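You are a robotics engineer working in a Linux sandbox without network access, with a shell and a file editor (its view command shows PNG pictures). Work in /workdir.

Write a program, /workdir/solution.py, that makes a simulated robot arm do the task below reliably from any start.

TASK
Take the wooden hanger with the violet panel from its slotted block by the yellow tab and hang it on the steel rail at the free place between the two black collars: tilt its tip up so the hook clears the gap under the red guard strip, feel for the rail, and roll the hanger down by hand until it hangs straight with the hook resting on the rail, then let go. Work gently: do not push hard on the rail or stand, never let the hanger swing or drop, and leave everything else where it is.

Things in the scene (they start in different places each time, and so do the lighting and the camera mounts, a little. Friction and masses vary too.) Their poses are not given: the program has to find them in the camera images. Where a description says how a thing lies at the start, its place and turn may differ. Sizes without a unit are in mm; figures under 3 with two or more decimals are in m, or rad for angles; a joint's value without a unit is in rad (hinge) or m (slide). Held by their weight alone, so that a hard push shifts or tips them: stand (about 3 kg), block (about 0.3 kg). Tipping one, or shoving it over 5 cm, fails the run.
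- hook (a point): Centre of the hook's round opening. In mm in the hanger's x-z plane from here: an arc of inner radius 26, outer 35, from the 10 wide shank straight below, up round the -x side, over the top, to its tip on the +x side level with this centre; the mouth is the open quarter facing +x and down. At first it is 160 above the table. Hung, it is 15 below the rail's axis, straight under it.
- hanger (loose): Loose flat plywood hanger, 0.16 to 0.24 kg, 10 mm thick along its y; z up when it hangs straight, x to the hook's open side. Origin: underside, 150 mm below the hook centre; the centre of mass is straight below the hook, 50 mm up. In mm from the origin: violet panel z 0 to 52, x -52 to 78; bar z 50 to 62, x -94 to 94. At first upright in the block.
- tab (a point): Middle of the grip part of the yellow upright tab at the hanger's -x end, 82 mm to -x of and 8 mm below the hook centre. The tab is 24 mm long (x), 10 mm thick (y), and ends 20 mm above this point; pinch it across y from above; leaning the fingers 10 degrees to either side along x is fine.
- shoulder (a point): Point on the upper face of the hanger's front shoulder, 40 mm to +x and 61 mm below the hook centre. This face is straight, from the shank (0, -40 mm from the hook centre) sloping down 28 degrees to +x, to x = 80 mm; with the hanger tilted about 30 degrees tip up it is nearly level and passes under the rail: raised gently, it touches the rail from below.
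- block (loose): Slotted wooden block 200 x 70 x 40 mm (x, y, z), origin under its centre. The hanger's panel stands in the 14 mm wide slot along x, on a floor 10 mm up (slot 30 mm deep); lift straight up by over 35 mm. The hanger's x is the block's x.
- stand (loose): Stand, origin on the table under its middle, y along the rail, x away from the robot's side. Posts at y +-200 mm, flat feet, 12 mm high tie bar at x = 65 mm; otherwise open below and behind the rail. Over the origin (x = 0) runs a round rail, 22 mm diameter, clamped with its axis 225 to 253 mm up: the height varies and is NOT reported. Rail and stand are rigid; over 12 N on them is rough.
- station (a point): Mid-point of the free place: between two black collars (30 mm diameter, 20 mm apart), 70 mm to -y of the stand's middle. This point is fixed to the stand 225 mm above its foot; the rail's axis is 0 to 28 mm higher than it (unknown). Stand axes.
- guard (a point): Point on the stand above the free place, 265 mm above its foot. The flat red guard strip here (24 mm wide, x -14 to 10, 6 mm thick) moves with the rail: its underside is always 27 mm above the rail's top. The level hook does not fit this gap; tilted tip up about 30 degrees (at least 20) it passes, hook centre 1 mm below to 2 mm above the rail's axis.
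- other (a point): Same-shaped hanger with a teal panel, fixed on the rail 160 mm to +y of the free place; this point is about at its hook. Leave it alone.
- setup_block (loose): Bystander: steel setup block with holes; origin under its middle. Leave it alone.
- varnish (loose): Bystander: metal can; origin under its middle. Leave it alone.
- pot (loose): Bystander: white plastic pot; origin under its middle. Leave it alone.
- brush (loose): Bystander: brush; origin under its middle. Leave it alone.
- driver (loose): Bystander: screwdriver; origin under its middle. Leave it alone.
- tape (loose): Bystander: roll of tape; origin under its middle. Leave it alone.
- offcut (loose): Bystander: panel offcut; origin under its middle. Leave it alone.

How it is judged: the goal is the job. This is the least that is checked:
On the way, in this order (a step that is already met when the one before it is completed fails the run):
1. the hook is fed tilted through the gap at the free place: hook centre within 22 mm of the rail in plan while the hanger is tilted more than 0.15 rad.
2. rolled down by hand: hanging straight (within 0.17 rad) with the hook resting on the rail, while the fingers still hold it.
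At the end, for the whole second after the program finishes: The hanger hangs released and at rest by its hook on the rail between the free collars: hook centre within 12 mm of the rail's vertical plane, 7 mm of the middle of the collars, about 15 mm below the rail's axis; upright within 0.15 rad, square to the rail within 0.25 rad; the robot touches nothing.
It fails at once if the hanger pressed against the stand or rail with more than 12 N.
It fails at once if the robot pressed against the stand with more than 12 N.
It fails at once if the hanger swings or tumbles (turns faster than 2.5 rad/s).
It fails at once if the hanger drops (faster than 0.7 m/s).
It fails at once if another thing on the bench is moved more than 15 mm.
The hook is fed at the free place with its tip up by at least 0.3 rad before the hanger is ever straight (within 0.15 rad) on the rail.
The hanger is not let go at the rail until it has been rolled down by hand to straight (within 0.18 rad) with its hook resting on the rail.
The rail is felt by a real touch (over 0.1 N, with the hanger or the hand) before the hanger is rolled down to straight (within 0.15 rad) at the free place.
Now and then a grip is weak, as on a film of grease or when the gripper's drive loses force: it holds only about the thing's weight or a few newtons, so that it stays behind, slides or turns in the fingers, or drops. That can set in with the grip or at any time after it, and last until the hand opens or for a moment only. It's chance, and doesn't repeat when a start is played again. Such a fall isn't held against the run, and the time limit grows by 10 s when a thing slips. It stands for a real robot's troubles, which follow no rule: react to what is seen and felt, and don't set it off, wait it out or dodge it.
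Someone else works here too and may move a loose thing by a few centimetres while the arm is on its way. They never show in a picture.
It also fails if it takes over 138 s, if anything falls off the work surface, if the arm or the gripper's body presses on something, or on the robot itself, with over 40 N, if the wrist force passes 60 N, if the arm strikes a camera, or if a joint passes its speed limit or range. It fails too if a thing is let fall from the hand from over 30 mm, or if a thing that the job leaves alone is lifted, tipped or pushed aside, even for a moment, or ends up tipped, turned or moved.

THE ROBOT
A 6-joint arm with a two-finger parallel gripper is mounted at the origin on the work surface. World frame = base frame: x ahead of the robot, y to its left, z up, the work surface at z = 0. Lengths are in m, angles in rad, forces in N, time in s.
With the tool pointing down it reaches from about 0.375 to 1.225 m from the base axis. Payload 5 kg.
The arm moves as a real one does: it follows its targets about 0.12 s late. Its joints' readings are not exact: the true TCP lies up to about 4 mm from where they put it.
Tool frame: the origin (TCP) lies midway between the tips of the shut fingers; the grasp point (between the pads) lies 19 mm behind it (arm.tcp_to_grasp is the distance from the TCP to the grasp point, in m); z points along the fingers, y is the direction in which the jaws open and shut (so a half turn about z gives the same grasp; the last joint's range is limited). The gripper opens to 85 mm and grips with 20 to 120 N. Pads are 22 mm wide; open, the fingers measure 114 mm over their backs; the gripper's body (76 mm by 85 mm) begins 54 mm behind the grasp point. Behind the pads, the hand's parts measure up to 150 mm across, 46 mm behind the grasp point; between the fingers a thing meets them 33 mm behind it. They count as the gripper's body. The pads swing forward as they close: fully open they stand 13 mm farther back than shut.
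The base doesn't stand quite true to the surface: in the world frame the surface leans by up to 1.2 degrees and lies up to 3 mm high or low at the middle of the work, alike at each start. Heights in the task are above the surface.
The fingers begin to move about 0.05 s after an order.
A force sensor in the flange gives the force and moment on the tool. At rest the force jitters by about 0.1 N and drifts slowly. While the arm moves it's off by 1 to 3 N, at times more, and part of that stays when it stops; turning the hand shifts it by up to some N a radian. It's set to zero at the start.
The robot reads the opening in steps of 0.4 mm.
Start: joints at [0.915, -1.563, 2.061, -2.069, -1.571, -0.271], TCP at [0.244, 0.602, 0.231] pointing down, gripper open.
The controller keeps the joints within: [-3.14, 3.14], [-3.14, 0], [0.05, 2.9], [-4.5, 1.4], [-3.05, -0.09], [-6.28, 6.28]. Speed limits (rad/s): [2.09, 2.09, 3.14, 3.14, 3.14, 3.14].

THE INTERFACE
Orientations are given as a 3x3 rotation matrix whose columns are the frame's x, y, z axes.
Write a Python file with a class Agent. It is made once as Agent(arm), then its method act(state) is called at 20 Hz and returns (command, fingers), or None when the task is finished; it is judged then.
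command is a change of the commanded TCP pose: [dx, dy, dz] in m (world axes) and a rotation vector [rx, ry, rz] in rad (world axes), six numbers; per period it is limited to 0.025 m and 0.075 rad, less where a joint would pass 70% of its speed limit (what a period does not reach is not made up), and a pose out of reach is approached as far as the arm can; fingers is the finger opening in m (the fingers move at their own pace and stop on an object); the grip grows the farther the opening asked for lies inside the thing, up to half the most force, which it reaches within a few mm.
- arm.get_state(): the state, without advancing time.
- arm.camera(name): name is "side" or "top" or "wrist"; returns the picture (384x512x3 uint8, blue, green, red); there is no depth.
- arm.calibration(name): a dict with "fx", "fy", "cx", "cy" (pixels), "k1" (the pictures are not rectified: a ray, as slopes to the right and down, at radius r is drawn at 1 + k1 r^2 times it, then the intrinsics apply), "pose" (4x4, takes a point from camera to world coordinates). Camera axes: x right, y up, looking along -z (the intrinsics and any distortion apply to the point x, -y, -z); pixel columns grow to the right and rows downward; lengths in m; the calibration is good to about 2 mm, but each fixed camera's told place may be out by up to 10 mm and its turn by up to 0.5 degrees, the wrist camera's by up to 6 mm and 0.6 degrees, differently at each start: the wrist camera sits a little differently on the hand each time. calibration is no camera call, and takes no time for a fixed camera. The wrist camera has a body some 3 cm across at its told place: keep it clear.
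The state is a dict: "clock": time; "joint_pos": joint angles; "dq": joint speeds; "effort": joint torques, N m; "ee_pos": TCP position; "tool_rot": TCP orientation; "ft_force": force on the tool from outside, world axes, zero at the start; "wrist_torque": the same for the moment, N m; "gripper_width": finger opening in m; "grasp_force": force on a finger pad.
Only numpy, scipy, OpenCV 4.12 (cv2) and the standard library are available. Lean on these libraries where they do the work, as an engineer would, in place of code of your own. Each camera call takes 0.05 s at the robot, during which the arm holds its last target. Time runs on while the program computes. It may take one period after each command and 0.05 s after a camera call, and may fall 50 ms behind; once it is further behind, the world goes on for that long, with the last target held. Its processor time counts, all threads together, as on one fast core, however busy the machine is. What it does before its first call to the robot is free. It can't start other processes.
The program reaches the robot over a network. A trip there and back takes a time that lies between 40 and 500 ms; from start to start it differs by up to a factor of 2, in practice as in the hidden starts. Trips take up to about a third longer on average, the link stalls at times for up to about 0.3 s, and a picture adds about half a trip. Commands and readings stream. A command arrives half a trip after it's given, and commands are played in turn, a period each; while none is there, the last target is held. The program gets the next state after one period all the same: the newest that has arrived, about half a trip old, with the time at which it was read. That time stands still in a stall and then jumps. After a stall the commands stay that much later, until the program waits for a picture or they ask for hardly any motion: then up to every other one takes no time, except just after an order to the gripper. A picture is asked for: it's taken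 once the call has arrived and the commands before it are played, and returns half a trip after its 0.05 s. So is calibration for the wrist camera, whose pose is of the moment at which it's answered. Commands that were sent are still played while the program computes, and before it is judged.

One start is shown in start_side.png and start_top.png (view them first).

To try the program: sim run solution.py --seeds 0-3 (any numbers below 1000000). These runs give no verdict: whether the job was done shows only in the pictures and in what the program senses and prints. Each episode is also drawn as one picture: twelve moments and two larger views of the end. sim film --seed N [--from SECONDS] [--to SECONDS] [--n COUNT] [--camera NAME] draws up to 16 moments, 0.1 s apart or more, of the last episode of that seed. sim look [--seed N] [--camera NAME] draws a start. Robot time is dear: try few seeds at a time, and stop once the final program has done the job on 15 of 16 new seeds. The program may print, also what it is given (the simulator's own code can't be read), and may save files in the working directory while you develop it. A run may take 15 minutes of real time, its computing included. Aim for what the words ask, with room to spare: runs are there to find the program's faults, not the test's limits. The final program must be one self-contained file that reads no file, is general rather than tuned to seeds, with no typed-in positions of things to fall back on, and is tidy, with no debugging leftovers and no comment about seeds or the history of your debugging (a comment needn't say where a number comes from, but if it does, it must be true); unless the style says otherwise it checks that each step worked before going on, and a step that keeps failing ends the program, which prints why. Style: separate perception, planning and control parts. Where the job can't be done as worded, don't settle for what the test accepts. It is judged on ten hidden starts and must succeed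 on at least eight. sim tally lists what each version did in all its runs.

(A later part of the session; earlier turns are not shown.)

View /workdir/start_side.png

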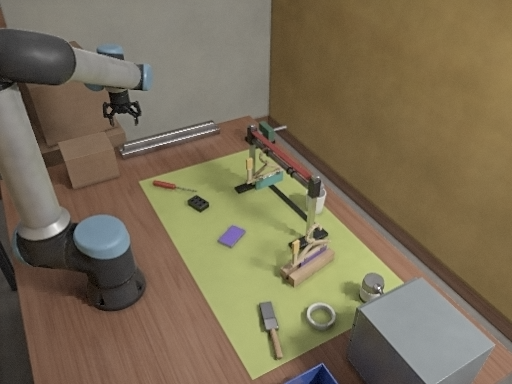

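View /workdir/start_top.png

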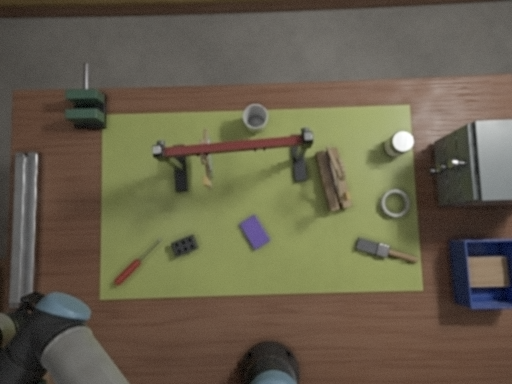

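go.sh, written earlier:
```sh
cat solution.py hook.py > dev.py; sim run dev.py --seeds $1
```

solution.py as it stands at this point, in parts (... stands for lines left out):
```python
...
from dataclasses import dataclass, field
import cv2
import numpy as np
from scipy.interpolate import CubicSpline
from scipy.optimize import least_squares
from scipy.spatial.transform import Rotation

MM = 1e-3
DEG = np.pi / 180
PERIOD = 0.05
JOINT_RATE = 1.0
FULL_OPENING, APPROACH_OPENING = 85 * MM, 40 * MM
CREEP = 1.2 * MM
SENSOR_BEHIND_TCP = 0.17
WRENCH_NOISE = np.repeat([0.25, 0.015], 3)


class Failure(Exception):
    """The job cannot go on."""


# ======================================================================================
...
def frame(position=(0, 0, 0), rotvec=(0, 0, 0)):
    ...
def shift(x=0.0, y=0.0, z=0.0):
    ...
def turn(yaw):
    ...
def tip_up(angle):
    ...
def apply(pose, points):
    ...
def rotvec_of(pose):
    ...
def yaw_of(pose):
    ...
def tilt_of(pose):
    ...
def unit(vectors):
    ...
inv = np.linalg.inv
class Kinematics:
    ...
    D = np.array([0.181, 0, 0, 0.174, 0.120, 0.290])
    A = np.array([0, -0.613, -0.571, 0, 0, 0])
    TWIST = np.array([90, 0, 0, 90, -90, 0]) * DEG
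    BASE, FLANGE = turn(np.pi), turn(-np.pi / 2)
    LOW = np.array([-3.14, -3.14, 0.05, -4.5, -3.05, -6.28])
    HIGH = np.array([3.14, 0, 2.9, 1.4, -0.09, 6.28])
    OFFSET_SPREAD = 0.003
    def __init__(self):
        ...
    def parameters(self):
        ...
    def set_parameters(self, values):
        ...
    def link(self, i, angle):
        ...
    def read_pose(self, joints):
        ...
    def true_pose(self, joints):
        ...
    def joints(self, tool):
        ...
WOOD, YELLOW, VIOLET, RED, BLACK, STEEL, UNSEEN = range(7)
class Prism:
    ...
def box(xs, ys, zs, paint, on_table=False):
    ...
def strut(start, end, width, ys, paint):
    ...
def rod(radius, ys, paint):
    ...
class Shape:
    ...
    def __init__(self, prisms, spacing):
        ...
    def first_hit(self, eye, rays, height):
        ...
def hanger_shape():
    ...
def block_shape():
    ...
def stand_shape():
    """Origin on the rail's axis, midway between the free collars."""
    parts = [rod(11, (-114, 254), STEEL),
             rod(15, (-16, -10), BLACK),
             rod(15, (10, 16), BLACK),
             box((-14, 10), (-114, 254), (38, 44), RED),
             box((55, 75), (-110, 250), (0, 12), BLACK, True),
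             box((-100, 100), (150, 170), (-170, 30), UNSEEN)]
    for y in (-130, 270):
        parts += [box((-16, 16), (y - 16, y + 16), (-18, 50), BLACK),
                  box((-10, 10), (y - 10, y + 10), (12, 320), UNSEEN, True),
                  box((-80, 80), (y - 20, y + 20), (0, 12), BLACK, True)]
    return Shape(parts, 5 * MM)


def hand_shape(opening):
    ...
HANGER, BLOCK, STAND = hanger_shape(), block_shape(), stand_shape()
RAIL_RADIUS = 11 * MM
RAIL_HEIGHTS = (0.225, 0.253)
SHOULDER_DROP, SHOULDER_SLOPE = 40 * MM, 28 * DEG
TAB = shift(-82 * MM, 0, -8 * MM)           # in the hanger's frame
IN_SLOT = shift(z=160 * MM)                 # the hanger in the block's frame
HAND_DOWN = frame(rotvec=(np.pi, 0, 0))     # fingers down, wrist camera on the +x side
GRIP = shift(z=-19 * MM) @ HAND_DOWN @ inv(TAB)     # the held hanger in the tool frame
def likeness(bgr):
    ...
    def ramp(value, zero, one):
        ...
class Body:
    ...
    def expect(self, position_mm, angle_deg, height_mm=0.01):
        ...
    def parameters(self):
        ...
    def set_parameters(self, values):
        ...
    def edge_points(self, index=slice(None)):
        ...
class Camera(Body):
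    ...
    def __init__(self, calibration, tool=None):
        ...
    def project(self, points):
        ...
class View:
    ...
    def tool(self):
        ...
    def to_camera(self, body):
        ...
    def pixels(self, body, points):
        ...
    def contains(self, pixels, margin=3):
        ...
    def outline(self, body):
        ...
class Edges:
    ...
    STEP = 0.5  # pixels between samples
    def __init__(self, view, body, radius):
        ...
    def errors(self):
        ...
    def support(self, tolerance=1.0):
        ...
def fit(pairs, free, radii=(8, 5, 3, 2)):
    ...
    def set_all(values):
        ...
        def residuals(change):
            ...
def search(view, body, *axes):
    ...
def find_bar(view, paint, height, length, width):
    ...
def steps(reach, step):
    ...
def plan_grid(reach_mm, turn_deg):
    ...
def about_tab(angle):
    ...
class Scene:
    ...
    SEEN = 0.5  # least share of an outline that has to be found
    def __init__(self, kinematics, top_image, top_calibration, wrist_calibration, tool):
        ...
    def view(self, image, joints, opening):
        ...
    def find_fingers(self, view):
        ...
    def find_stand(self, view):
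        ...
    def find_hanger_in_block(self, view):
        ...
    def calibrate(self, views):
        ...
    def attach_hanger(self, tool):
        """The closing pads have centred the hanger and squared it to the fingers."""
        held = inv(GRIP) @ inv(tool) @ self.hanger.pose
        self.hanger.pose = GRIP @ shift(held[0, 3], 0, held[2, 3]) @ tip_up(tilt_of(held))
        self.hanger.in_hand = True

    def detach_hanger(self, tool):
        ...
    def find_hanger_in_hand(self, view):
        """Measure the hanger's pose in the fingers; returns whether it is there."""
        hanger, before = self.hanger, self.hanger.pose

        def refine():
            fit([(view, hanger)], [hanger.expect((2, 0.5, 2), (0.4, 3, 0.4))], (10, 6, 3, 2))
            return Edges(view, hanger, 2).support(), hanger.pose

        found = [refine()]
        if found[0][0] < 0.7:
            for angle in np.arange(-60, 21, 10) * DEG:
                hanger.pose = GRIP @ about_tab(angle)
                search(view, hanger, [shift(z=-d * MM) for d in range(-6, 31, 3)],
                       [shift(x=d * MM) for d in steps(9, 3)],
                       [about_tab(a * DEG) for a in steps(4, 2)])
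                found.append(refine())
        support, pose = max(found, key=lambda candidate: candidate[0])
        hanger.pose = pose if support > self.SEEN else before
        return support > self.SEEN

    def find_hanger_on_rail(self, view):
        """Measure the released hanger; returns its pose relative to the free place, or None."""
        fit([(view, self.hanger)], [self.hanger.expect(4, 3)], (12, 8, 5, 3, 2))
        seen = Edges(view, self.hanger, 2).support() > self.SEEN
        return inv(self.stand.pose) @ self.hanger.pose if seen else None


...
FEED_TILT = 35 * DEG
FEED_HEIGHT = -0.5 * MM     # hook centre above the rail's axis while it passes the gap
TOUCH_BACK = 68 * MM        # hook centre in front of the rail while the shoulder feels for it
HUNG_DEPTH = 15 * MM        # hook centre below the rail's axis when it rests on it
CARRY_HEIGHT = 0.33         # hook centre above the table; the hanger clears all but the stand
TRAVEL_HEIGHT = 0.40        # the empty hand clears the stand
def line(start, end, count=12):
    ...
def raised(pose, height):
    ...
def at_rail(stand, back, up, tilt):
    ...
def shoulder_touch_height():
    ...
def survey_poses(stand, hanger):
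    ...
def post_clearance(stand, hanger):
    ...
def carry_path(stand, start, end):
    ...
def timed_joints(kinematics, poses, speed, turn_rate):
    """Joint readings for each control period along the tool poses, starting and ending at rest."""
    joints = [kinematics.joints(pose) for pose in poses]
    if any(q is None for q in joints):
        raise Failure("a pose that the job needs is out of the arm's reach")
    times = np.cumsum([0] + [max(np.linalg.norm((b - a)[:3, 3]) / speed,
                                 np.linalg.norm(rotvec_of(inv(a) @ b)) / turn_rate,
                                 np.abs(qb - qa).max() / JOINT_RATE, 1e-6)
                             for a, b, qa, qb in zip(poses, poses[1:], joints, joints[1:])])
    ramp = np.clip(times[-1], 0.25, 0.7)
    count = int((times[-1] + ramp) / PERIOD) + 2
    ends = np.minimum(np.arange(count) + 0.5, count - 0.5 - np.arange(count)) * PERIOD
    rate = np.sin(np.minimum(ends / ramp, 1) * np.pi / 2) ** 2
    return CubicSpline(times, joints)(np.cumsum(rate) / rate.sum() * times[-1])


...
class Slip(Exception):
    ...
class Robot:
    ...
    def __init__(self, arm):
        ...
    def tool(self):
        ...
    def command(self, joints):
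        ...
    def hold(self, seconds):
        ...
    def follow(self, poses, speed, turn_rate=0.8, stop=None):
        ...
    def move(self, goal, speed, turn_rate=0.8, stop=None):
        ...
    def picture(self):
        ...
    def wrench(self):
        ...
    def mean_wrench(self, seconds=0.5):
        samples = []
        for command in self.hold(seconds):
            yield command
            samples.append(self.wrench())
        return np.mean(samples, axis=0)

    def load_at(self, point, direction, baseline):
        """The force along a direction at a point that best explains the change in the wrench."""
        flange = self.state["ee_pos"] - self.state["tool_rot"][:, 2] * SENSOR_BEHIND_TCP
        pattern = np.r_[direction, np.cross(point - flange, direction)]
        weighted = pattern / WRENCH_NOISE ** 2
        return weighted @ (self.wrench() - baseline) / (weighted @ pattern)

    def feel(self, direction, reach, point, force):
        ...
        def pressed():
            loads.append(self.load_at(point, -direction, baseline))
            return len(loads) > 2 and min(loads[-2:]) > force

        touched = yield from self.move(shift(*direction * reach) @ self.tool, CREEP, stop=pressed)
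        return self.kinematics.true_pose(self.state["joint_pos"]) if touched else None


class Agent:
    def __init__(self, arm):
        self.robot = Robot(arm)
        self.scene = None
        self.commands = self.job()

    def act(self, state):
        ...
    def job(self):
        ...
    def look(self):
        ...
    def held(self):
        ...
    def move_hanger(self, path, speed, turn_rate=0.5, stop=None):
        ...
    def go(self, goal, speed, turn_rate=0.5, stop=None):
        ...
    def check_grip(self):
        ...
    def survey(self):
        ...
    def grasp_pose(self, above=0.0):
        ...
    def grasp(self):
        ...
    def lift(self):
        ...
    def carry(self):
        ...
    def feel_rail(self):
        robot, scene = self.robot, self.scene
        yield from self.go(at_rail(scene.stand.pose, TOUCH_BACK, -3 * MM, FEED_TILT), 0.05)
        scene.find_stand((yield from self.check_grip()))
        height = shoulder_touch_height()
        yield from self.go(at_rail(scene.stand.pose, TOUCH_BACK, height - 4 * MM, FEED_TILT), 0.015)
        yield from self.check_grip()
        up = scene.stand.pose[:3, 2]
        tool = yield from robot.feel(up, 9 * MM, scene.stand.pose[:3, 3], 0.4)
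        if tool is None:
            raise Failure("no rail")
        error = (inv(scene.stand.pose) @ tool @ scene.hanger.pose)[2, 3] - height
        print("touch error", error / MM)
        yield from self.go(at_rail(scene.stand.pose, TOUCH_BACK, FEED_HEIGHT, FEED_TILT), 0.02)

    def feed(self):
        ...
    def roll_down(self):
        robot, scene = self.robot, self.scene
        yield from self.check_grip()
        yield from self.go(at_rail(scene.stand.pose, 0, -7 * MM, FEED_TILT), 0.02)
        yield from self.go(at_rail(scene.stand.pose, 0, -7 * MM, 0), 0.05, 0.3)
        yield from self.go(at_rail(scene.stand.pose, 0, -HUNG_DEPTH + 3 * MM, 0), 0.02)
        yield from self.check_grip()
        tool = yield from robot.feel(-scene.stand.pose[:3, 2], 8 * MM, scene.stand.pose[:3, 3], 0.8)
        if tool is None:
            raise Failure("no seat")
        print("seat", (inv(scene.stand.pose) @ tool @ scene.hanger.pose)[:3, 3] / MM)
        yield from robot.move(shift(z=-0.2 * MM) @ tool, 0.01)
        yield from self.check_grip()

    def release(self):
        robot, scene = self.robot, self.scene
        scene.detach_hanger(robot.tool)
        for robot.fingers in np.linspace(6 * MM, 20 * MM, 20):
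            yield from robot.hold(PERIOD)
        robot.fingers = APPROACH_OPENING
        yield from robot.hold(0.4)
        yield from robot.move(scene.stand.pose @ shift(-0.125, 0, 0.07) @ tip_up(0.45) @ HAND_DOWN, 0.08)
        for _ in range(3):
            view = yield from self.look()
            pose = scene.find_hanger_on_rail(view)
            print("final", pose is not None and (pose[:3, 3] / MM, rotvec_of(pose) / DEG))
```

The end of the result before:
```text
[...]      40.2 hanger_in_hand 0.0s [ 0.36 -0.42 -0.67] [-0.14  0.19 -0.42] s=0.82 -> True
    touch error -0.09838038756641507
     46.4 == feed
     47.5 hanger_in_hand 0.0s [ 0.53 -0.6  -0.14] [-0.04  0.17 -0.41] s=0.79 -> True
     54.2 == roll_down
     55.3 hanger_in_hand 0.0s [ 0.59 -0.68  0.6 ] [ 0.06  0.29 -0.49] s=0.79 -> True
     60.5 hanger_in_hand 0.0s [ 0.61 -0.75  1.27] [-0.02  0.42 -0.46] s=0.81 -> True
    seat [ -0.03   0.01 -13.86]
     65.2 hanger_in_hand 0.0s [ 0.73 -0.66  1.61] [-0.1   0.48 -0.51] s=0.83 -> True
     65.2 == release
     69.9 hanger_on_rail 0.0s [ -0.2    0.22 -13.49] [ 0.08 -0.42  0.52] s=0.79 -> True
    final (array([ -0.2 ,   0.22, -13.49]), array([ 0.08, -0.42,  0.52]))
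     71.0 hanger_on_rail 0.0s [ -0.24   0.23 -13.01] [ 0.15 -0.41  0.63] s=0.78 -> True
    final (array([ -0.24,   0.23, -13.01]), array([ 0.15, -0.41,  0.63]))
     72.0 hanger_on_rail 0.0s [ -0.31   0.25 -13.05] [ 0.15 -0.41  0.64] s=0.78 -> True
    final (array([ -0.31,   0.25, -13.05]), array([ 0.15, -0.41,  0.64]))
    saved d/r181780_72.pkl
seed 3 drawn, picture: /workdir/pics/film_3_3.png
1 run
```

```bash
cd /workdir; python3 -c "import matplotlib" ; cat > show.py <<'E'
import sys,pickle,solution as S,viz
from solution import *
def load(fn):
    L=pickle.load(open(fn,'rb'));sc=Scene(Kinematics(),*L['init']);return L,sc
def restore(sc,s,cal=True):
    sc.camera.pose=s['cam'].copy();sc.kinematics.offsets=s['off'].copy();sc.stand.pose=s['stand'].copy();sc.stand.height=s['h'];sc.block.pose=s['block'].copy();sc.hanger.pose=s['hanger'].copy();sc.hanger.in_hand=s['inh'];sc.calibrated=bool(np.any(s['off']))
def plot(L,t0,t1,W=1900):
    lg=[s for s in L['log'] if t0<=s['clock']<=t1];t=np.array([s['clock'] for s in lg]);rows=[]
    tq=lambda s:s['wrist_torque']+2.03*np.cross(s['tool_rot'][:,2],[0,0,1])
    for nm,f in (('force',lambda s:s['ft_force']),('torque-g (tool axes)',lambda s:tq(s)@s['tool_rot']),('z mm',lambda s:[s['ee_pos'][2]*1e3]),('grasp,width',lambda s:[s['grasp_force'],s['gripper_width']*1e3])):
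        y=np.array([f(s) for s in lg]);lo,hi=y.min(),y.max()+1e-6;H=330 if len(rows)<2 else 170;im=np.full((H,W,3),255,np.uint8)
        X=lambda t_:(t_-t[0])/(t[-1]-t[0])*(W-70)+60;Y=lambda v:H-15-(v-lo)/(hi-lo)*(H-30)
        for v in np.linspace(lo,hi,6): cv2.line(im,(60,int(Y(v))),(W,int(Y(v))),(220,)*3);cv2.putText(im,f'{v:.2f}',(0,int(Y(v))),0,.45,0)
        for s_ in np.arange(np.ceil(t[0]),t[-1],2 if t[-1]-t[0]>20 else 1): cv2.line(im,(int(X(s_)),0),(int(X(s_)),H),(230,)*3);cv2.putText(im,f'{s_:.0f}',(int(X(s_)),H-2),0,.45,0)
        for k in range(y.shape[1]): cv2.polylines(im,[np.c_[X(t),Y(y[:,k])].astype(np.int32)],False,[(0,0,255),(0,150,0),(255,0,0)][k],1,cv2.LINE_AA)
        cv2.putText(im,nm,(80,15),0,.6,0);rows.append(im)
    return np.vstack(rows)
if __name__=='__main__':
    L,sc=load(sys.argv[1]);last={e[2]:e for e in L['ev']};ims=[]
    sel=[int(x) for x in sys.argv[4].split(',')] if len(sys.argv)>4 else None
    for i,e in last.items():
        if sel and i not in sel: continue
        restore(sc,e[4]);im=viz.draw(S,sc.view(*L['views'][i][:3]),k=2 if sel else 1);cv2.putText(im,f'{i} {e[1]:.1f}',(5,20),0,.7,(255,255,255),2);ims.append(im)
    cv2.imwrite('m.png',viz.grid(ims,2 if sel else 4));cv2.imwrite('m2.png',plot(L,float(sys.argv[2]),float(sys.argv[3])))
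E
python3 show.py d/r181780_72.pkl 20 70 5,6,8,9,11,12
```

View /workdir/m.png

View /workdir/m2.png

View /workdir/pics/film_3_3.png

```text
Traceback (most recent call last):
  File "<string>", line 1, in <module>
    import matplotlib
ModuleNotFoundError: No module named 'matplotlib'
```

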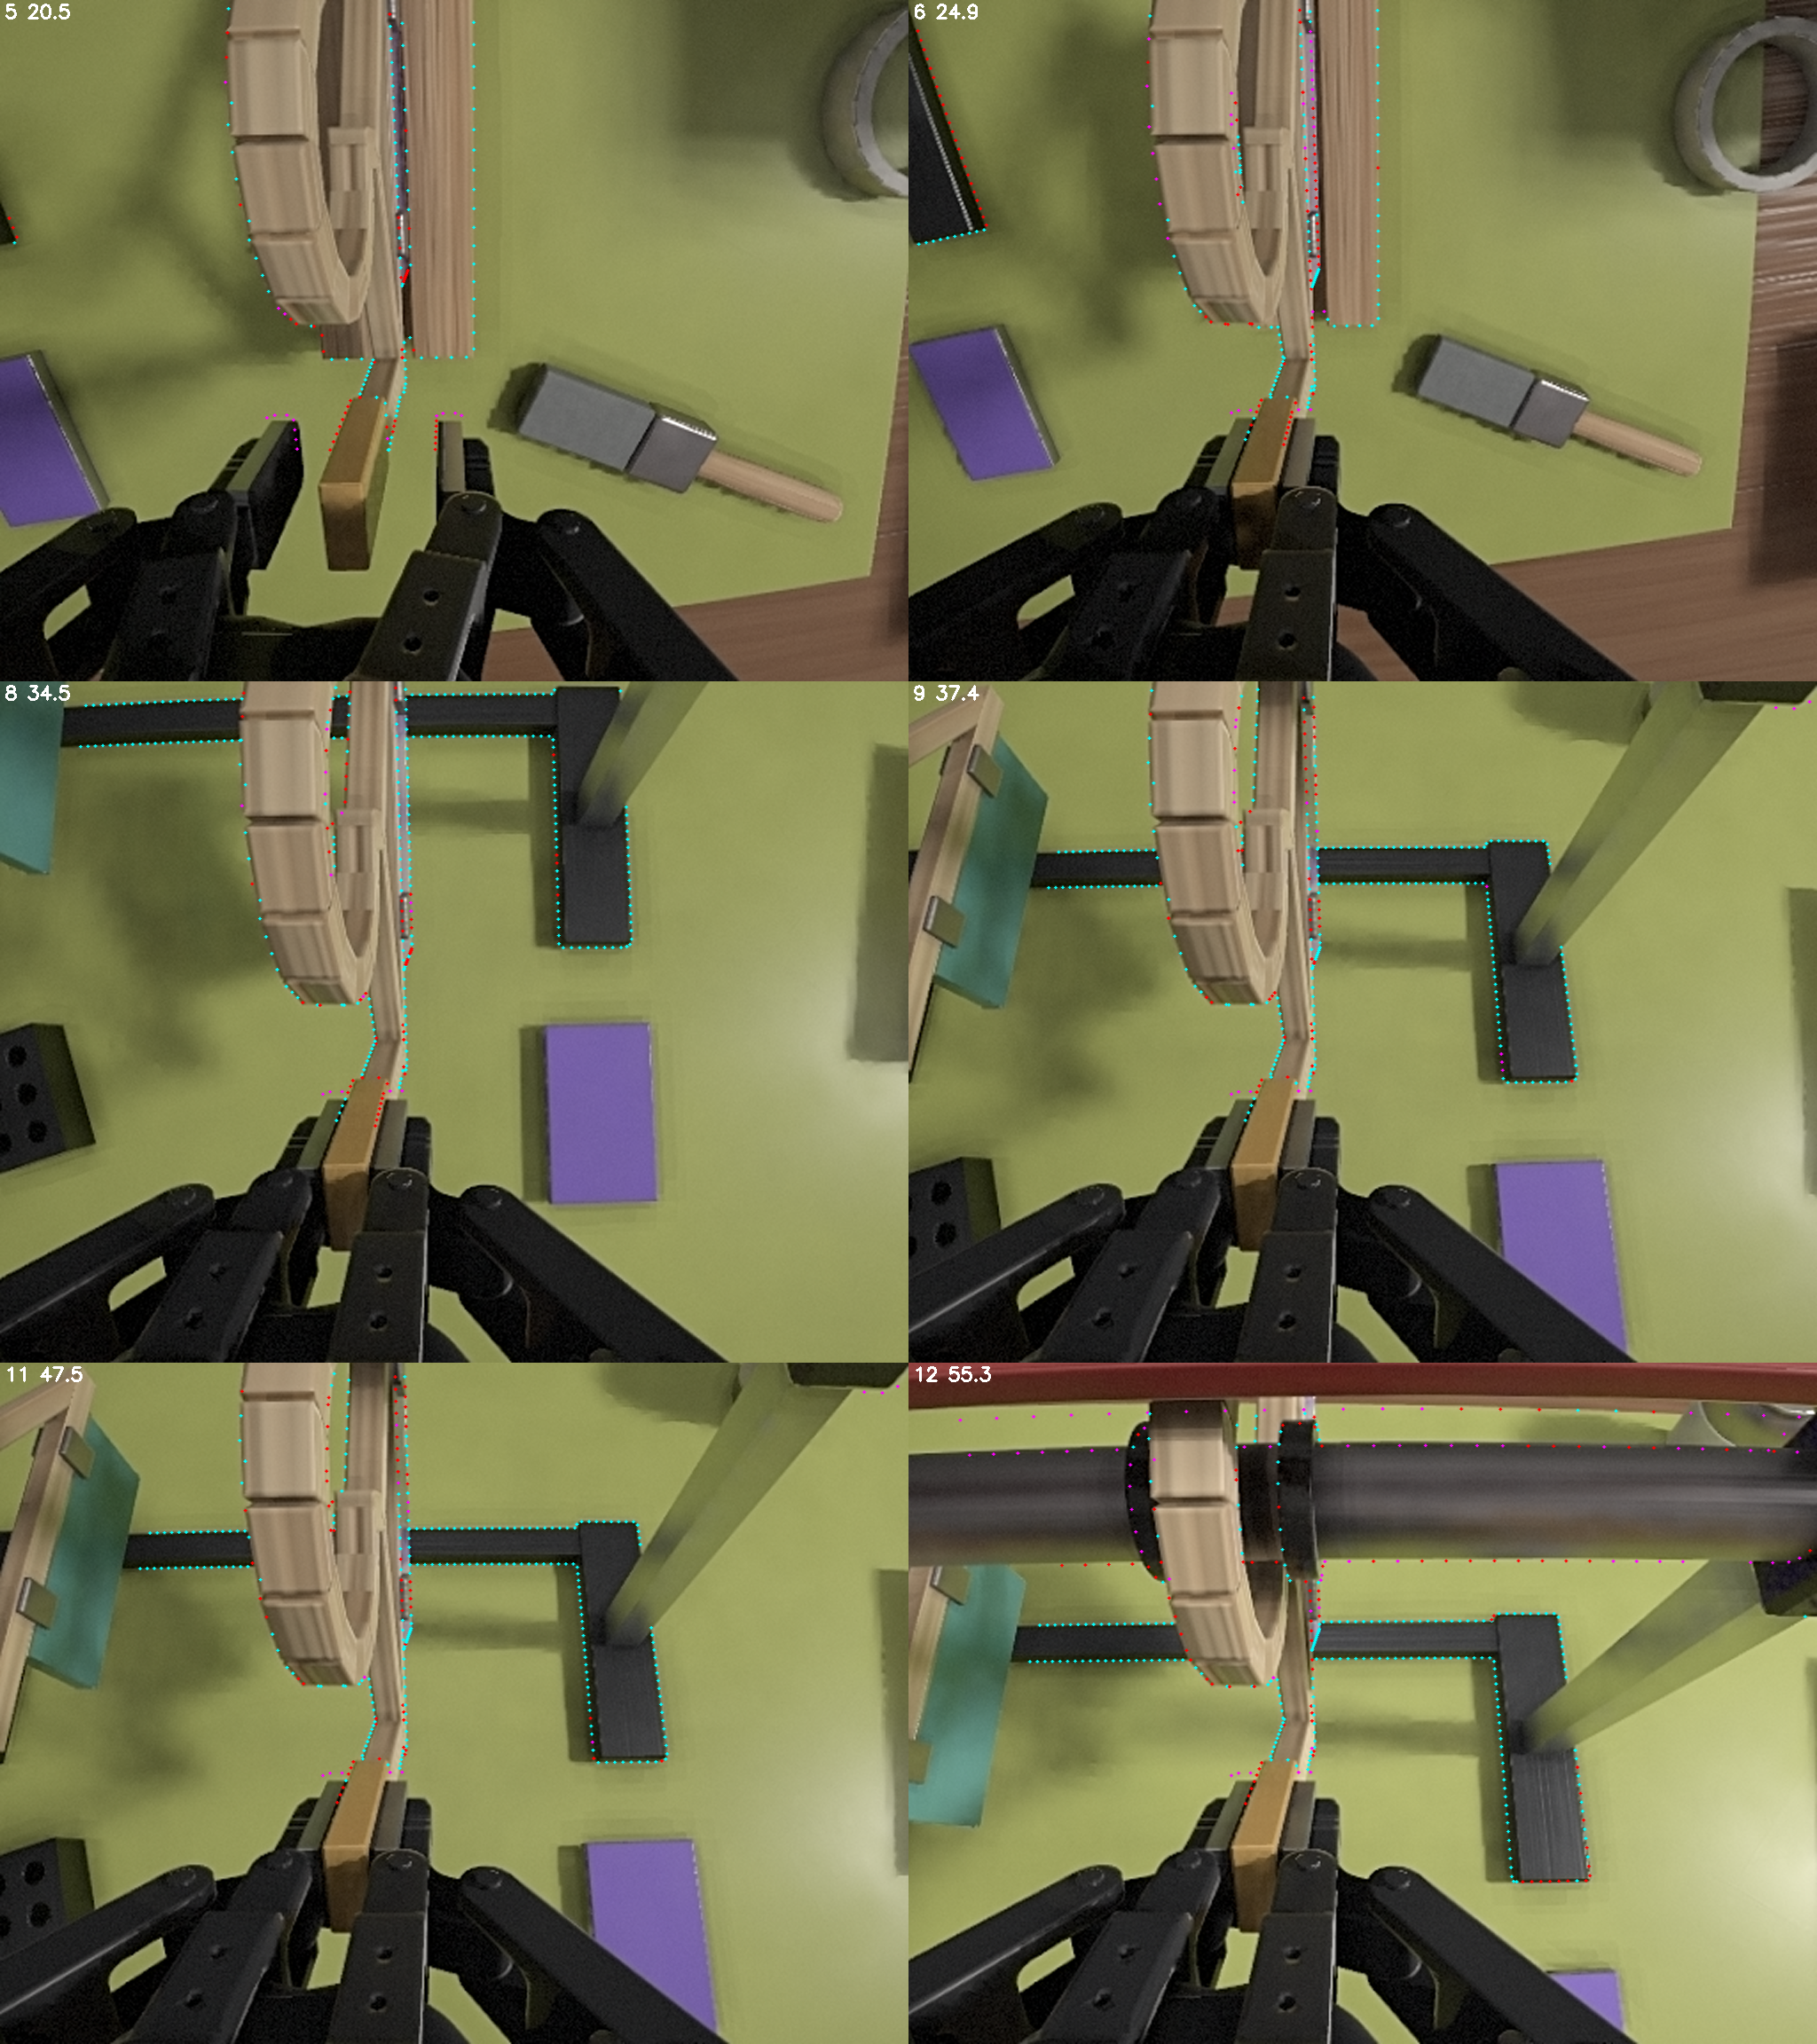

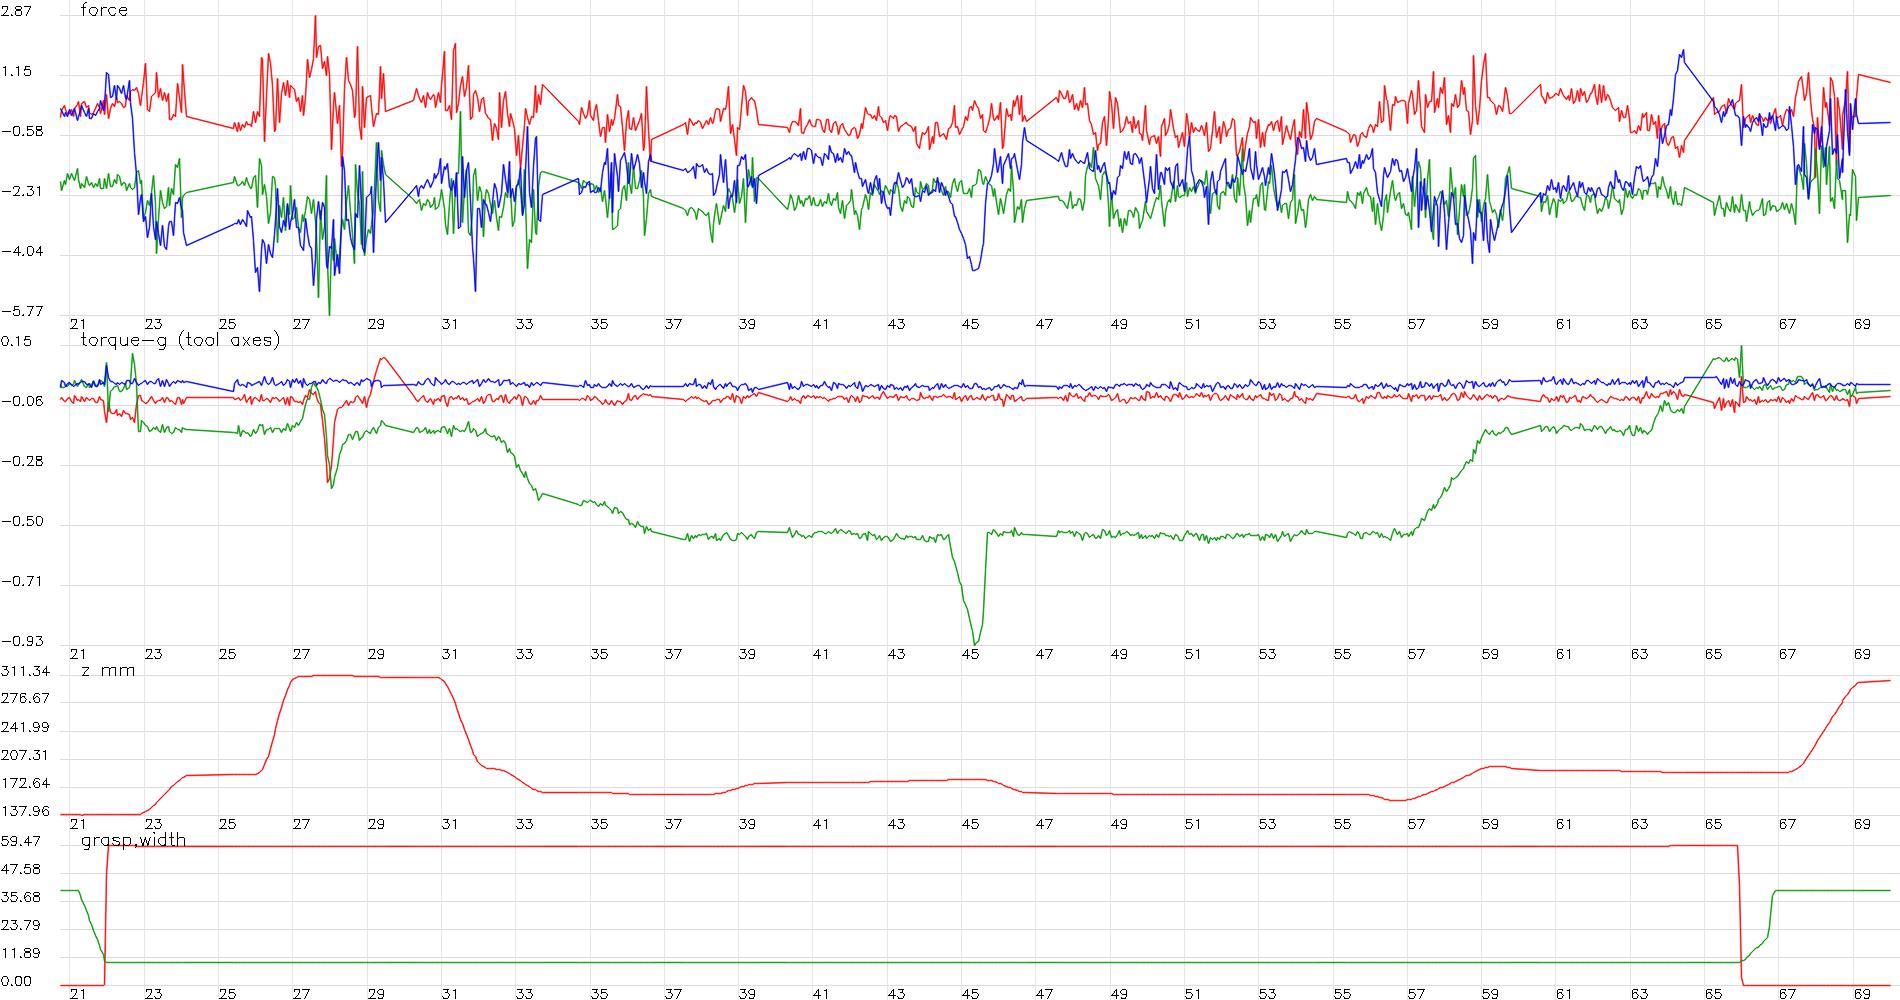

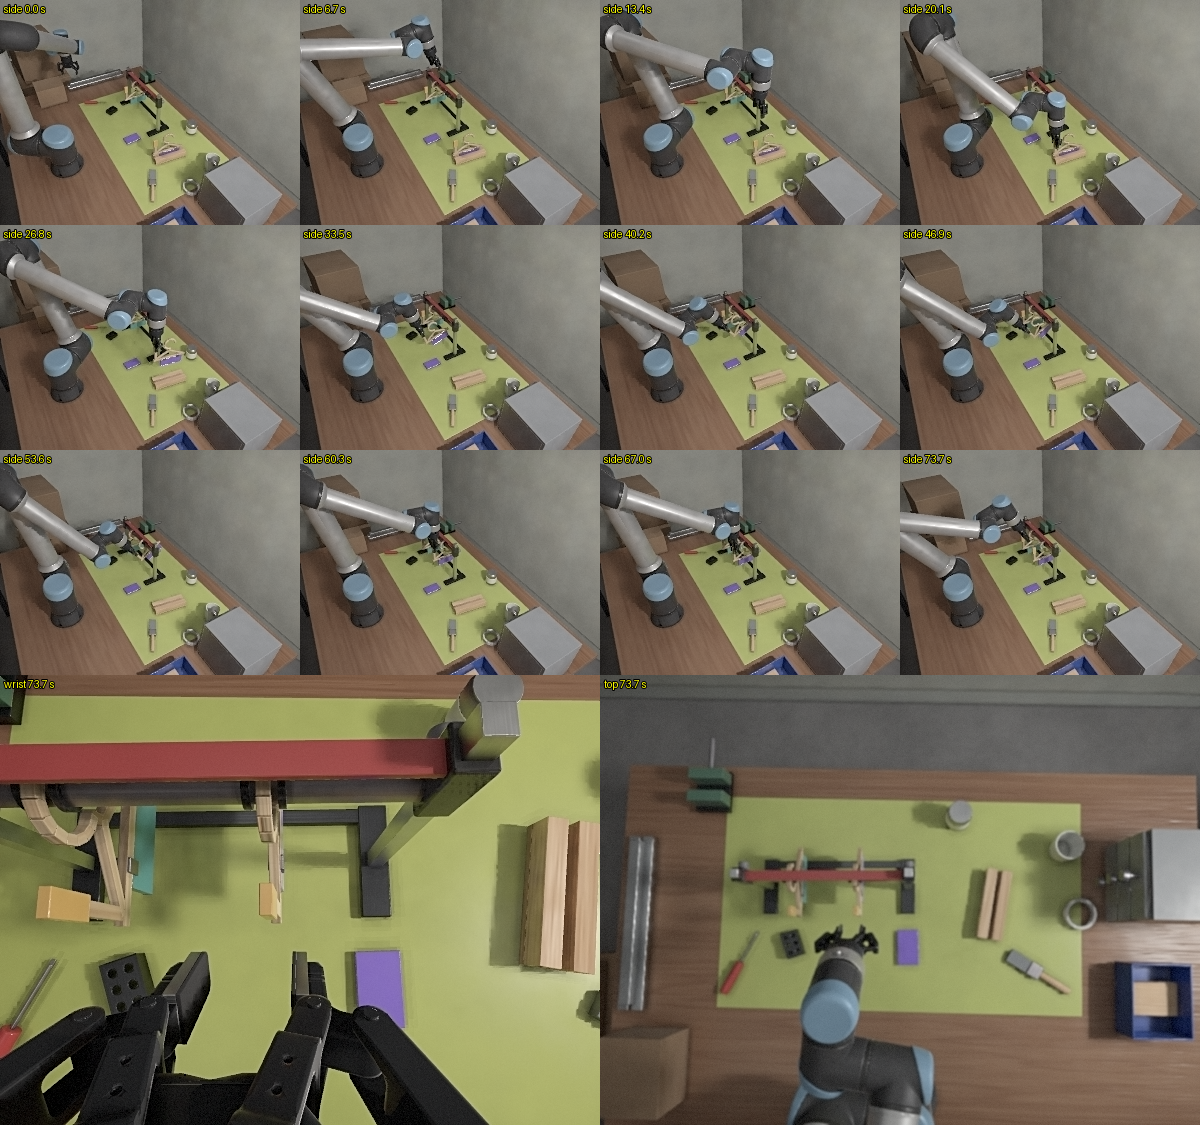

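```bash
cd /workdir; python3 - <<'E'
s=open('solution.py').read()
def rep(a,b):
    global s
    assert s.count(a)==1,(s.count(a),a); s=s.replace(a,b)
i=s.index("    def load_at(");j=s.index("class Agent:")
s=s[:i]+'''    def feel(self, direction, reach):
        """Creep along a direction until the wrist feels a contact.

        Returns the tool pose at the first reading of the contact, or None if there was none.
        """
        baseline = yield from self.mean_wrench()
        pressed = []
        for joints in timed_joints(self.kinematics,
                                   line(self.tool, shift(*direction * reach) @ self.tool), CREEP, 1):
            clock = self.state["clock"]
            yield self.command(joints)
            if self.state["clock"] == clock:
                yield from self.hold(PERIOD)    # the link has stalled: do not press on blindly
                continue
            change = self.wrench() - baseline
            if np.linalg.norm(change[3:]) > TOUCH_MOMENT or -change[:3] @ direction > TOUCH_FORCE:
                pressed.append(self.state["joint_pos"])
            else:
                pressed.clear()
            if len(pressed) == 3:
                return self.kinematics.true_pose(pressed[0])
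        return None


'''+s[j:]
rep("CREEP = 1.2 * MM\nSENSOR_BEHIND_TCP = 0.17\nWRENCH_NOISE = np.repeat([0.25, 0.015], 3)\n","CREEP = 1.0 * MM\nTOUCH_MOMENT, TOUCH_FORCE = 0.055, 1.8\nACCELERATION = 0.6\n")
rep("robot.feel(up, 9 * MM, scene.stand.pose[:3, 3], 0.4)","robot.feel(up, 9 * MM)")
rep("8 * MM, scene.stand.pose[:3, 3], 0.8)","8 * MM)")
rep('''    times = np.cumsum([0] + [max(np.linalg.norm((b - a)[:3, 3]) / speed,
                                 np.linalg.norm(rotvec_of(inv(a) @ b)) / turn_rate,
                                 np.abs(qb - qa).max() / JOINT_RATE, 1e-6)
                             for a, b, qa, qb in zip(poses, poses[1:], joints, joints[1:])])
''','''    strides = np.diff(poses, axis=0)[:, :3, 3]
    turns = [rotvec_of(inv(a) @ b) for a, b in zip(poses, poses[1:])]
    needs = [np.linalg.norm(strides, axis=1) / speed,
             np.sqrt(np.linalg.norm(np.gradient(strides, axis=0), axis=1) / ACCELERATION),
             np.linalg.norm(turns, axis=1) / turn_rate,
             np.abs(np.diff(joints, axis=0)).max(axis=1) / JOINT_RATE]
    times = np.r_[0, np.cumsum(np.max(needs, axis=0) + 1e-6)]
''')
rep("(-114, 254), (38, 44), RED","(-114, 254), (39, 44), RED")
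rep('''        self.hanger.in_hand = True
''','''        self.hanger.in_hand = True
        self.hanger.expect((1.5, 0.4, 1), (0.4, 3, 0.4))
''')
i=s.index("        hanger, before = self.hanger, self.hanger.pose\n");j=s.index("    def find_hanger_on_rail")
s=s[:i]+'''        hanger = self.hanger
        known = (hanger.pose, hanger.prior)

        def refine():
            fit([(view, hanger)], [hanger], (10, 6, 3, 2))
            return Edges(view, hanger, 2).support(), hanger.pose, hanger.prior

        found = [refine()]
        if found[0][0] < 0.62:
            for angle in np.arange(-60, 21, 10) * DEG:
                hanger.pose = GRIP @ about_tab(angle)
                search(view, hanger, [shift(z=-d * MM) for d in range(-6, 31, 3)],
                       [shift(x=d * MM) for d in steps(9, 3)],
                       [about_tab(a * DEG) for a in steps(4, 2)])
                hanger.expect((3, 0.4, 4), (0.4, 3, 0.4))
                found.append(refine())
        support, *best = max(found, key=lambda candidate: candidate[0])
        hanger.pose, hanger.prior = best if support > self.SEEN else known
        return support > self.SEEN

'''+s[j:]
rep("for _ in range(3):\n            view = yield from self.look()\n            pose","for _ in range(2):\n            view = yield from self.look()\n            pose")
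open('solution.py','w').write(s)
E
sh go.sh 2; sh go.sh 4;  sh go.sh 24; sh go.sh 33
```

```text
seed 2: ran (70.08 s, 2.48 s of it while the program computed)
  peaks (forces smoothed over 0.04 s; joint_speed as a share of its limit): {'wrist_N': 10.86, 'joint_speed': 0.38}; upsets: ['stand was moved 19 mm at 54.0 s']
  printed:
      0.0 == survey
      5.5 fingers 0.0s cam [-1.68  6.37  3.11  0.2   0.18  0.15] off [0. 0. 0. 0. 0. 0.] -> None
      5.5 stand 0.1s [576.43 -14.16 244.14] [ 0.27  0.34 -6.32] h=237.4 s=0.84 -> 6.9
      7.8 fingers 0.0s cam [-1.34  5.51 -1.34  0.23  0.06  0.03] off [0. 0. 0. 0. 0. 0.] -> None
      7.8 stand 0.1s [578.11 -14.82 240.74] [-0.76  0.64 -6.79] h=241.6 s=0.89 -> 3.8
     10.6 hanger_in_block 0.2s [ 576.71 -271.12  159.07] [ -0.52   0.19 -22.5 ] s=0.89,0.95 -> 11.4
     14.2 hanger_in_block 0.2s [ 575.4  -270.27  161.12] [ -0.42   0.16 -22.31] s=0.97,0.88 -> 2.5
     14.2 rate 1.0s cam [-0.7   6.9   2.86  0.09  0.39 -0.52] off [ 0.02  0.05  3.15  3.44 -1.8   1.88] stand [572.87 -12.63 244.21] [ 0.2   0.87 -7.14] h=241.8 -> None
     14.2 == grasp
     16.7 hanger_in_block 0.2s [ 575.07 -270.23  161.68] [  0.11   0.86 -23.15] s=0.91,0.84 -> 0.2
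     19.0 hanger_in_block 0.1s [ 575.08 -270.23  161.72] [  0.17   0.85 -23.11] s=0.98,0.79 -> 0.1
     20.5 == lift
     23.1 hanger_in_hand 0.0s [-0.15  0.01 -0.84] [-0.13  0.11 -0.48] s=0.81 -> True
     24.3 == carry
     28.0 hanger_in_hand 0.0s [-0.03 -0.46 -0.43] [ 0.02  0.22 -0.21] s=0.83 -> True
     31.9 hanger_in_hand 0.0s [ 0.01 -0.39 -0.26] [-0.04  0.47 -0.32] s=0.84 -> True
     31.9 stand 0.1s [573.4  -13.46 244.2 ] [ 0.2   0.87 -7.14] h=241.8 s=0.96 -> 1.0
     31.9 == feel_rail
     34.7 hanger_in_hand 0.0s [ 0.06 -0.21 -0.74] [ 0.03  0.14 -0.41] s=0.81 -> True
     34.7 stand 0.1s [573.13 -13.35 244.2 ] [ 0.2   0.87 -7.14] h=241.8 s=0.87 -> 0.3
     37.4 hanger_in_hand 0.0s [ 0.06 -0.22 -0.73] [ 0.02  0.13 -0.41] s=0.85 -> True
    touch error 2.0971848429066524
     47.0 == feed
     47.8 hanger_in_hand 0.0s [ 0.07 -0.2  -0.68] [ 0.02  0.15 -0.43] s=0.82 -> True
     54.6 == roll_down
     55.4 hanger_in_hand 0.0s [ 0.04 -0.55 -0.48] [0.33 0.27 0.  ] s=0.79 -> True
     60.3 hanger_in_hand 0.0s [-0.5  -0.22 -1.36] [ 0.07 -0.23 -0.13] s=0.63 -> True
    seat [  0.29   0.03 -11.27]
     63.3 hanger_in_hand 0.0s [-0.4  -0.19 -0.84] [-0.01  0.07 -0.22] s=0.63 -> True
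     63.3 == release
     67.8 hanger_on_rail 0.0s [ 3.42 -0.39 -8.78] [ 0.67 -2.75  0.34] s=0.72 -> True
    final (array([ 3.42, -0.39, -8.78]), array([ 0.67, -2.75,  0.34]))
     68.6 hanger_on_rail 0.0s [ 3.27 -0.38 -8.6 ] [ 0.79 -2.22 -0.13] s=0.78 -> True
    final (array([ 3.27, -0.38, -8.6 ]), array([ 0.79, -2.22, -0.13]))
    saved d/r183625_41.pkl
seed 2 drawn, picture: /workdir/pics/film_4_2.png
1 run
seed 4: ran (72.57 s, 2.4 s of it while the program computed)
  peaks (forces smoothed over 0.04 s; joint_speed as a share of its limit): {'wrist_N': 3.34, 'joint_speed': 0.36}
  printed:
      0.0 == survey
      5.6 fingers 0.0s cam [-0.9   0.59  4.63 -0.01  0.07 -0.19] off [0. 0. 0. 0. 0. 0.] -> None
      5.6 stand 0.1s [670.49 178.12 245.46] [ 0.36  0.84 -6.26] h=239.5 s=0.93 -> 11.9
      8.1 fingers 0.0s cam [-0.48 -0.36  0.   -0.01  0.02 -0.02] off [0. 0. 0. 0. 0. 0.] -> None
      8.1 stand 0.1s [672.3  177.55 240.07] [-0.47  1.09 -6.31] h=240.9 s=0.84 -> 5.7
     11.7 hanger_in_block 0.2s [510.76 -99.86 160.31] [ 0.61  0.4  42.76] s=0.89,0.93 -> 14.3
     15.3 hanger_in_block 0.2s [ 509.84 -101.8   159.59] [ 0.46  0.44 42.66] s=0.96,0.90 -> 2.2
     15.3 rate 0.9s cam [ 0.87 -2.65  4.47  0.19  0.21 -1.  ] off [ 0.23  1.55  1.45  2.19 -1.6   2.15] stand [666.21 176.95 243.95] [ 0.17  0.95 -7.19] h=240.9 -> None
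     15.3 == grasp
     17.7 hanger_in_block 0.2s [ 510.97 -101.87  163.14] [ 0.57  0.86 41.54] s=0.92,0.86 -> 0.8
     20.1 hanger_in_block 0.2s [ 511.17 -101.73  163.16] [ 0.7   0.91 41.68] s=0.94,0.80 -> 0.3
     21.6 == lift
     24.3 hanger_in_hand 0.0s [ 0.56 -0.74 -0.91] [-0.15  0.42 -0.22] s=0.83 -> True
     25.6 == carry
     29.3 hanger_in_hand 0.0s [ 0.69 -0.85 -0.96] [-0.07  0.35 -0.24] s=0.82 -> True
     33.3 hanger_in_hand 0.0s [ 0.85 -0.73 -0.83] [-0.13  0.51 -0.3 ] s=0.78 -> True
     33.3 stand 0.1s [666.17 176.51 243.93] [ 0.17  0.95 -7.19] h=240.9 s=0.97 -> 0.4
     33.3 == feel_rail
     36.1 hanger_in_hand 0.0s [ 0.94 -0.78 -0.89] [-0.1   0.49 -0.21] s=0.75 -> True
     36.1 stand 0.1s [665.74 176.25 243.92] [ 0.17  0.95 -7.16] h=240.9 s=0.97 -> 0.5
     38.9 hanger_in_hand 0.0s [ 1.05 -1.01 -0.84] [0.05 0.45 0.09] s=0.82 -> True
    touch error -1.010391547927255
     45.1 == feed
     46.0 hanger_in_hand 0.0s [ 0.93 -0.76 -1.04] [-0.12  0.4  -0.25] s=0.79 -> True
     52.7 == roll_down
     53.5 hanger_in_hand 0.0s [ 0.76 -0.94 -0.91] [0.1  0.52 0.03] s=0.77 -> True
     58.5 hanger_in_hand 0.0s [ 1.05 -0.92 -0.32] [-0.07  0.63  0.12] s=0.81 -> True
    seat [  0.2    0.15 -16.03]
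     65.5 hanger_in_hand 0.0s [ 1.04 -0.9  -0.38] [-0.09  0.53  0.13] s=0.81 -> True
     65.5 == release
     70.1 hanger_on_rail 0.0s [ -0.42  -0.26 -13.21] [ 0.4  -0.53  0.62] s=0.71 -> True
    final (array([ -0.42,  -0.26, -13.21]), array([ 0.4 , -0.53,  0.62]))
     71.0 hanger_on_rail 0.0s [ -0.66  -0.38 -11.51] [ 0.48 -0.58  0.72] s=0.70 -> True
    final (array([ -0.66,  -0.38, -11.51]), array([ 0.48, -0.58,  0.72]))
    saved d/r184375_37.pkl
seed 4 drawn, picture: /workdir/pics/film_5_4.png
1 run
seed 24: ran (72.22 s, 2.51 s of it while the program computed)
  peaks (forces smoothed over 0.04 s; joint_speed as a share of its limit): {'wrist_N': 3.59, 'joint_speed': 0.37}; upsets: ['stand was moved 35 mm at 31.3 s']
  printed:
      0.0 == survey
      5.3 fingers 0.0s cam [ 3.12 -1.87  1.39 -0.1  -0.15 -0.17] off [0. 0. 0. 0. 0. 0.] -> None
      5.3 stand 0.1s [587.2  161.28 245.76] [0.48 0.58 1.06] h=237.8 s=0.83 -> 23.7
      7.7 fingers 0.0s cam [ 3.16 -2.07  0.72 -0.09 -0.13  0.02] off [0. 0. 0. 0. 0. 0.] -> None
      7.7 stand 0.1s [587.41 162.01 245.25] [-0.38  1.05  1.03] h=236.6 s=0.91 -> 0.9
     11.1 hanger_in_block 0.2s [ 534.48 -101.65  163.37] [ 0.39  0.22 32.73] s=0.95,0.96 -> 24.7
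     14.6 hanger_in_block 0.2s [ 532.52 -102.6   163.85] [ 0.49  0.28 32.59] s=0.94,0.86 -> 2.3
     14.6 rate 0.9s cam [ 3.96 -2.75  1.21 -0.15  0.05 -1.04] off [ 0.4   2.31  0.78  2.9  -1.5   2.14] stand [583.56 161.57 244.84] [0.26 0.97 0.05] h=240.2 -> None
     14.6 == grasp
     17.0 hanger_in_block 0.1s [ 532.84 -102.91  163.22] [ 0.52  0.93 31.54] s=0.90,0.90 -> 0.2
     19.4 hanger_in_block 0.2s [ 533.02 -102.89  163.24] [ 0.71  0.98 31.72] s=0.93,0.88 -> 0.4
     20.9 == lift
     23.6 hanger_in_hand 0.0s [ 0.15 -0.16 -0.87] [-0.02  0.17 -0.4 ] s=0.92 -> True
     24.8 == carry
     28.3 hanger_in_hand 0.0s [ 0.38 -0.14 -0.22] [ 0.03  0.23 -0.44] s=0.89 -> True
     32.2 hanger_in_hand 0.0s [ 0.42 -0.08 -0.38] [ 0.03  0.27 -0.43] s=0.83 -> True
     32.2 stand 0.1s [552.22 146.23 245.29] [0.26 0.97 0.02] h=240.2 s=0.97 -> 34.9
     32.2 == feel_rail
     34.5 hanger_in_hand 0.0s [ 0.36 -0.09 -0.44] [ 0.04  0.2  -0.45] s=0.84 -> True
     34.5 stand 0.0s [552.05 146.11 245.29] [0.26 0.97 0.04] h=240.2 s=0.97 -> 0.2
     37.2 hanger_in_hand 0.0s [ 0.42 -0.07 -0.38] [ 0.02  0.2  -0.47] s=0.86 -> True
    touch error 0.9470558935610086
     45.6 == feed
     46.4 hanger_in_hand 0.0s [ 0.4  -0.09 -0.45] [ 0.04  0.18 -0.45] s=0.86 -> True
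     53.2 == roll_down
     54.0 hanger_in_hand 0.0s [ 0.32 -0.2  -0.43] [ 0.11  0.3  -0.3 ] s=0.85 -> True
     59.0 hanger_in_hand 0.0s [ 0.33 -0.34 -0.29] [ 0.16  0.27 -0.  ] s=0.93 -> True
    seat [ -0.15   0.28 -15.7 ]
     65.2 hanger_in_hand 0.0s [ 0.37 -0.34 -0.24] [0.14 0.2  0.02] s=0.95 -> True
     65.2 == release
     69.8 hanger_on_rail 0.0s [ -0.58   0.3  -13.95] [ 0.14 -0.86  0.76] s=0.79 -> True
    final (array([ -0.58,   0.3 , -13.95]), array([ 0.14, -0.86,  0.76]))
     70.7 hanger_on_rail 0.0s [ -0.73   0.21 -12.9 ] [ 0.16 -0.87  0.77] s=0.77 -> True
    final (array([ -0.73,   0.21, -12.9 ]), array([ 0.16, -0.87,  0.77]))
    saved d/r185140_14.pkl
seed 24 drawn, picture: /workdir/pics/film_6_24.png
1 run
seed 33: ran (69.46 s, 2.32 s of it while the program computed)
  peaks (forces smoothed over 0.04 s; joint_speed as a share of its limit): {'wrist_N': 13.86, 'joint_speed': 0.34}; upsets: ['stand was moved 18 mm at 49.7 s']
  printed:
      0.0 == survey
      5.6 fingers 0.0s cam [-1.25 -2.51  0.14 -0.11  0.07  0.18] off [0. 0. 0. 0. 0. 0.] -> None
      5.6 stand 0.1s [634.47  37.58 243.34] [ 0.56  0.64 -3.62] h=237.3 s=0.91 -> 5.0
      8.1 fingers 0.0s cam [-1.22 -2.31  0.2  -0.1   0.04 -0.  ] off [0. 0. 0. 0. 0. 0.] -> None
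      8.1 stand 0.1s [635.26  36.89 244.73] [ 0.13  1.08 -3.78] h=238.0 s=0.86 -> 1.7
     11.1 hanger_in_block 0.2s [ 589.98 -184.31  162.76] [ 0.42  0.44 -0.63] s=0.91,0.95 -> 13.5
     14.7 hanger_in_block 0.2s [ 588.34 -183.97  161.9 ] [ 0.27  0.43 -0.61] s=0.91,0.93 -> 1.9
     14.7 rate 0.9s cam [-1.03 -2.29  0.48 -0.09  0.05 -0.46] off [ 0.31  0.8   2.92  1.65 -2.65  1.17] stand [631.98  36.84 243.77] [ 0.29  0.97 -4.32] h=241.1 -> None
     14.7 == grasp
     17.1 hanger_in_block 0.1s [ 587.26 -184.37  161.76] [ 0.27  0.9  -1.17] s=0.87,0.90 -> 0.4
     19.5 hanger_in_block 0.2s [ 587.51 -184.08  161.8 ] [ 0.31  0.9  -0.98] s=0.78,0.88 -> 0.2
     21.1 == lift
     23.8 hanger_in_hand 0.0s [ 0.03 -0.16 -0.92] [-0.01  0.01 -0.37] s=0.88 -> True
     25.0 == carry
     28.3 hanger_in_hand 0.0s [ 0.11 -0.02 -0.53] [-0.01  0.32 -0.55] s=0.82 -> True
     32.2 hanger_in_hand 0.0s [ 0.25 -0.09 -0.77] [ 0.04  0.18 -0.45] s=0.79 -> True
     32.2 stand 0.1s [632.64  35.34 243.75] [ 0.28  0.97 -4.38] h=241.1 s=0.90 -> 1.6
     32.2 == feel_rail
     35.1 hanger_in_hand 0.0s [ 0.14 -0.28  0.07] [ 0.04  0.71 -0.38] s=0.76 -> True
     35.1 stand 0.1s [632.07  35.4  243.76] [ 0.29  0.97 -4.29] h=241.1 s=0.95 -> 0.6
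     37.8 hanger_in_hand 0.0s [ 0.12 -0.29  0.07] [ 0.03  0.73 -0.33] s=0.73 -> True
    touch error 0.9158939013753121
     46.3 == feed
     47.1 hanger_in_hand 0.0s [ 0.1  -0.31  0.11] [ 0.06  0.75 -0.36] s=0.75 -> True
     53.9 == roll_down
     54.8 hanger_in_hand 0.0s [ 0.13 -0.47 -0.31] [ 0.35  0.46 -0.  ] s=0.77 -> True
     59.7 hanger_in_hand 0.0s [ 0.41 -0.32 -0.35] [ 0.13 -0.11  0.07] s=0.69 -> True
    seat [ 1.19  0.15 -9.96]
     62.5 hanger_in_hand 0.0s [ 0.4  -0.42 -0.17] [0.18 0.07 0.12] s=0.74 -> True
     62.5 == release
     67.0 hanger_on_rail 0.0s [11.11 -0.18 -9.95] [ 0.12 -2.79  0.43] s=0.76 -> True
    final (array([11.11, -0.18, -9.95]), array([ 0.12, -2.79,  0.43]))
     67.9 hanger_on_rail 0.0s [  9.47  -0.4  -10.6 ] [0.11 1.23 0.24] s=0.80 -> True
    final (array([  9.47,  -0.4 , -10.6 ]), array([0.11, 1.23, 0.24]))
    saved d/r185902_91.pkl
seed 33 drawn, picture: /workdir/pics/film_7_33.png
1 run
```

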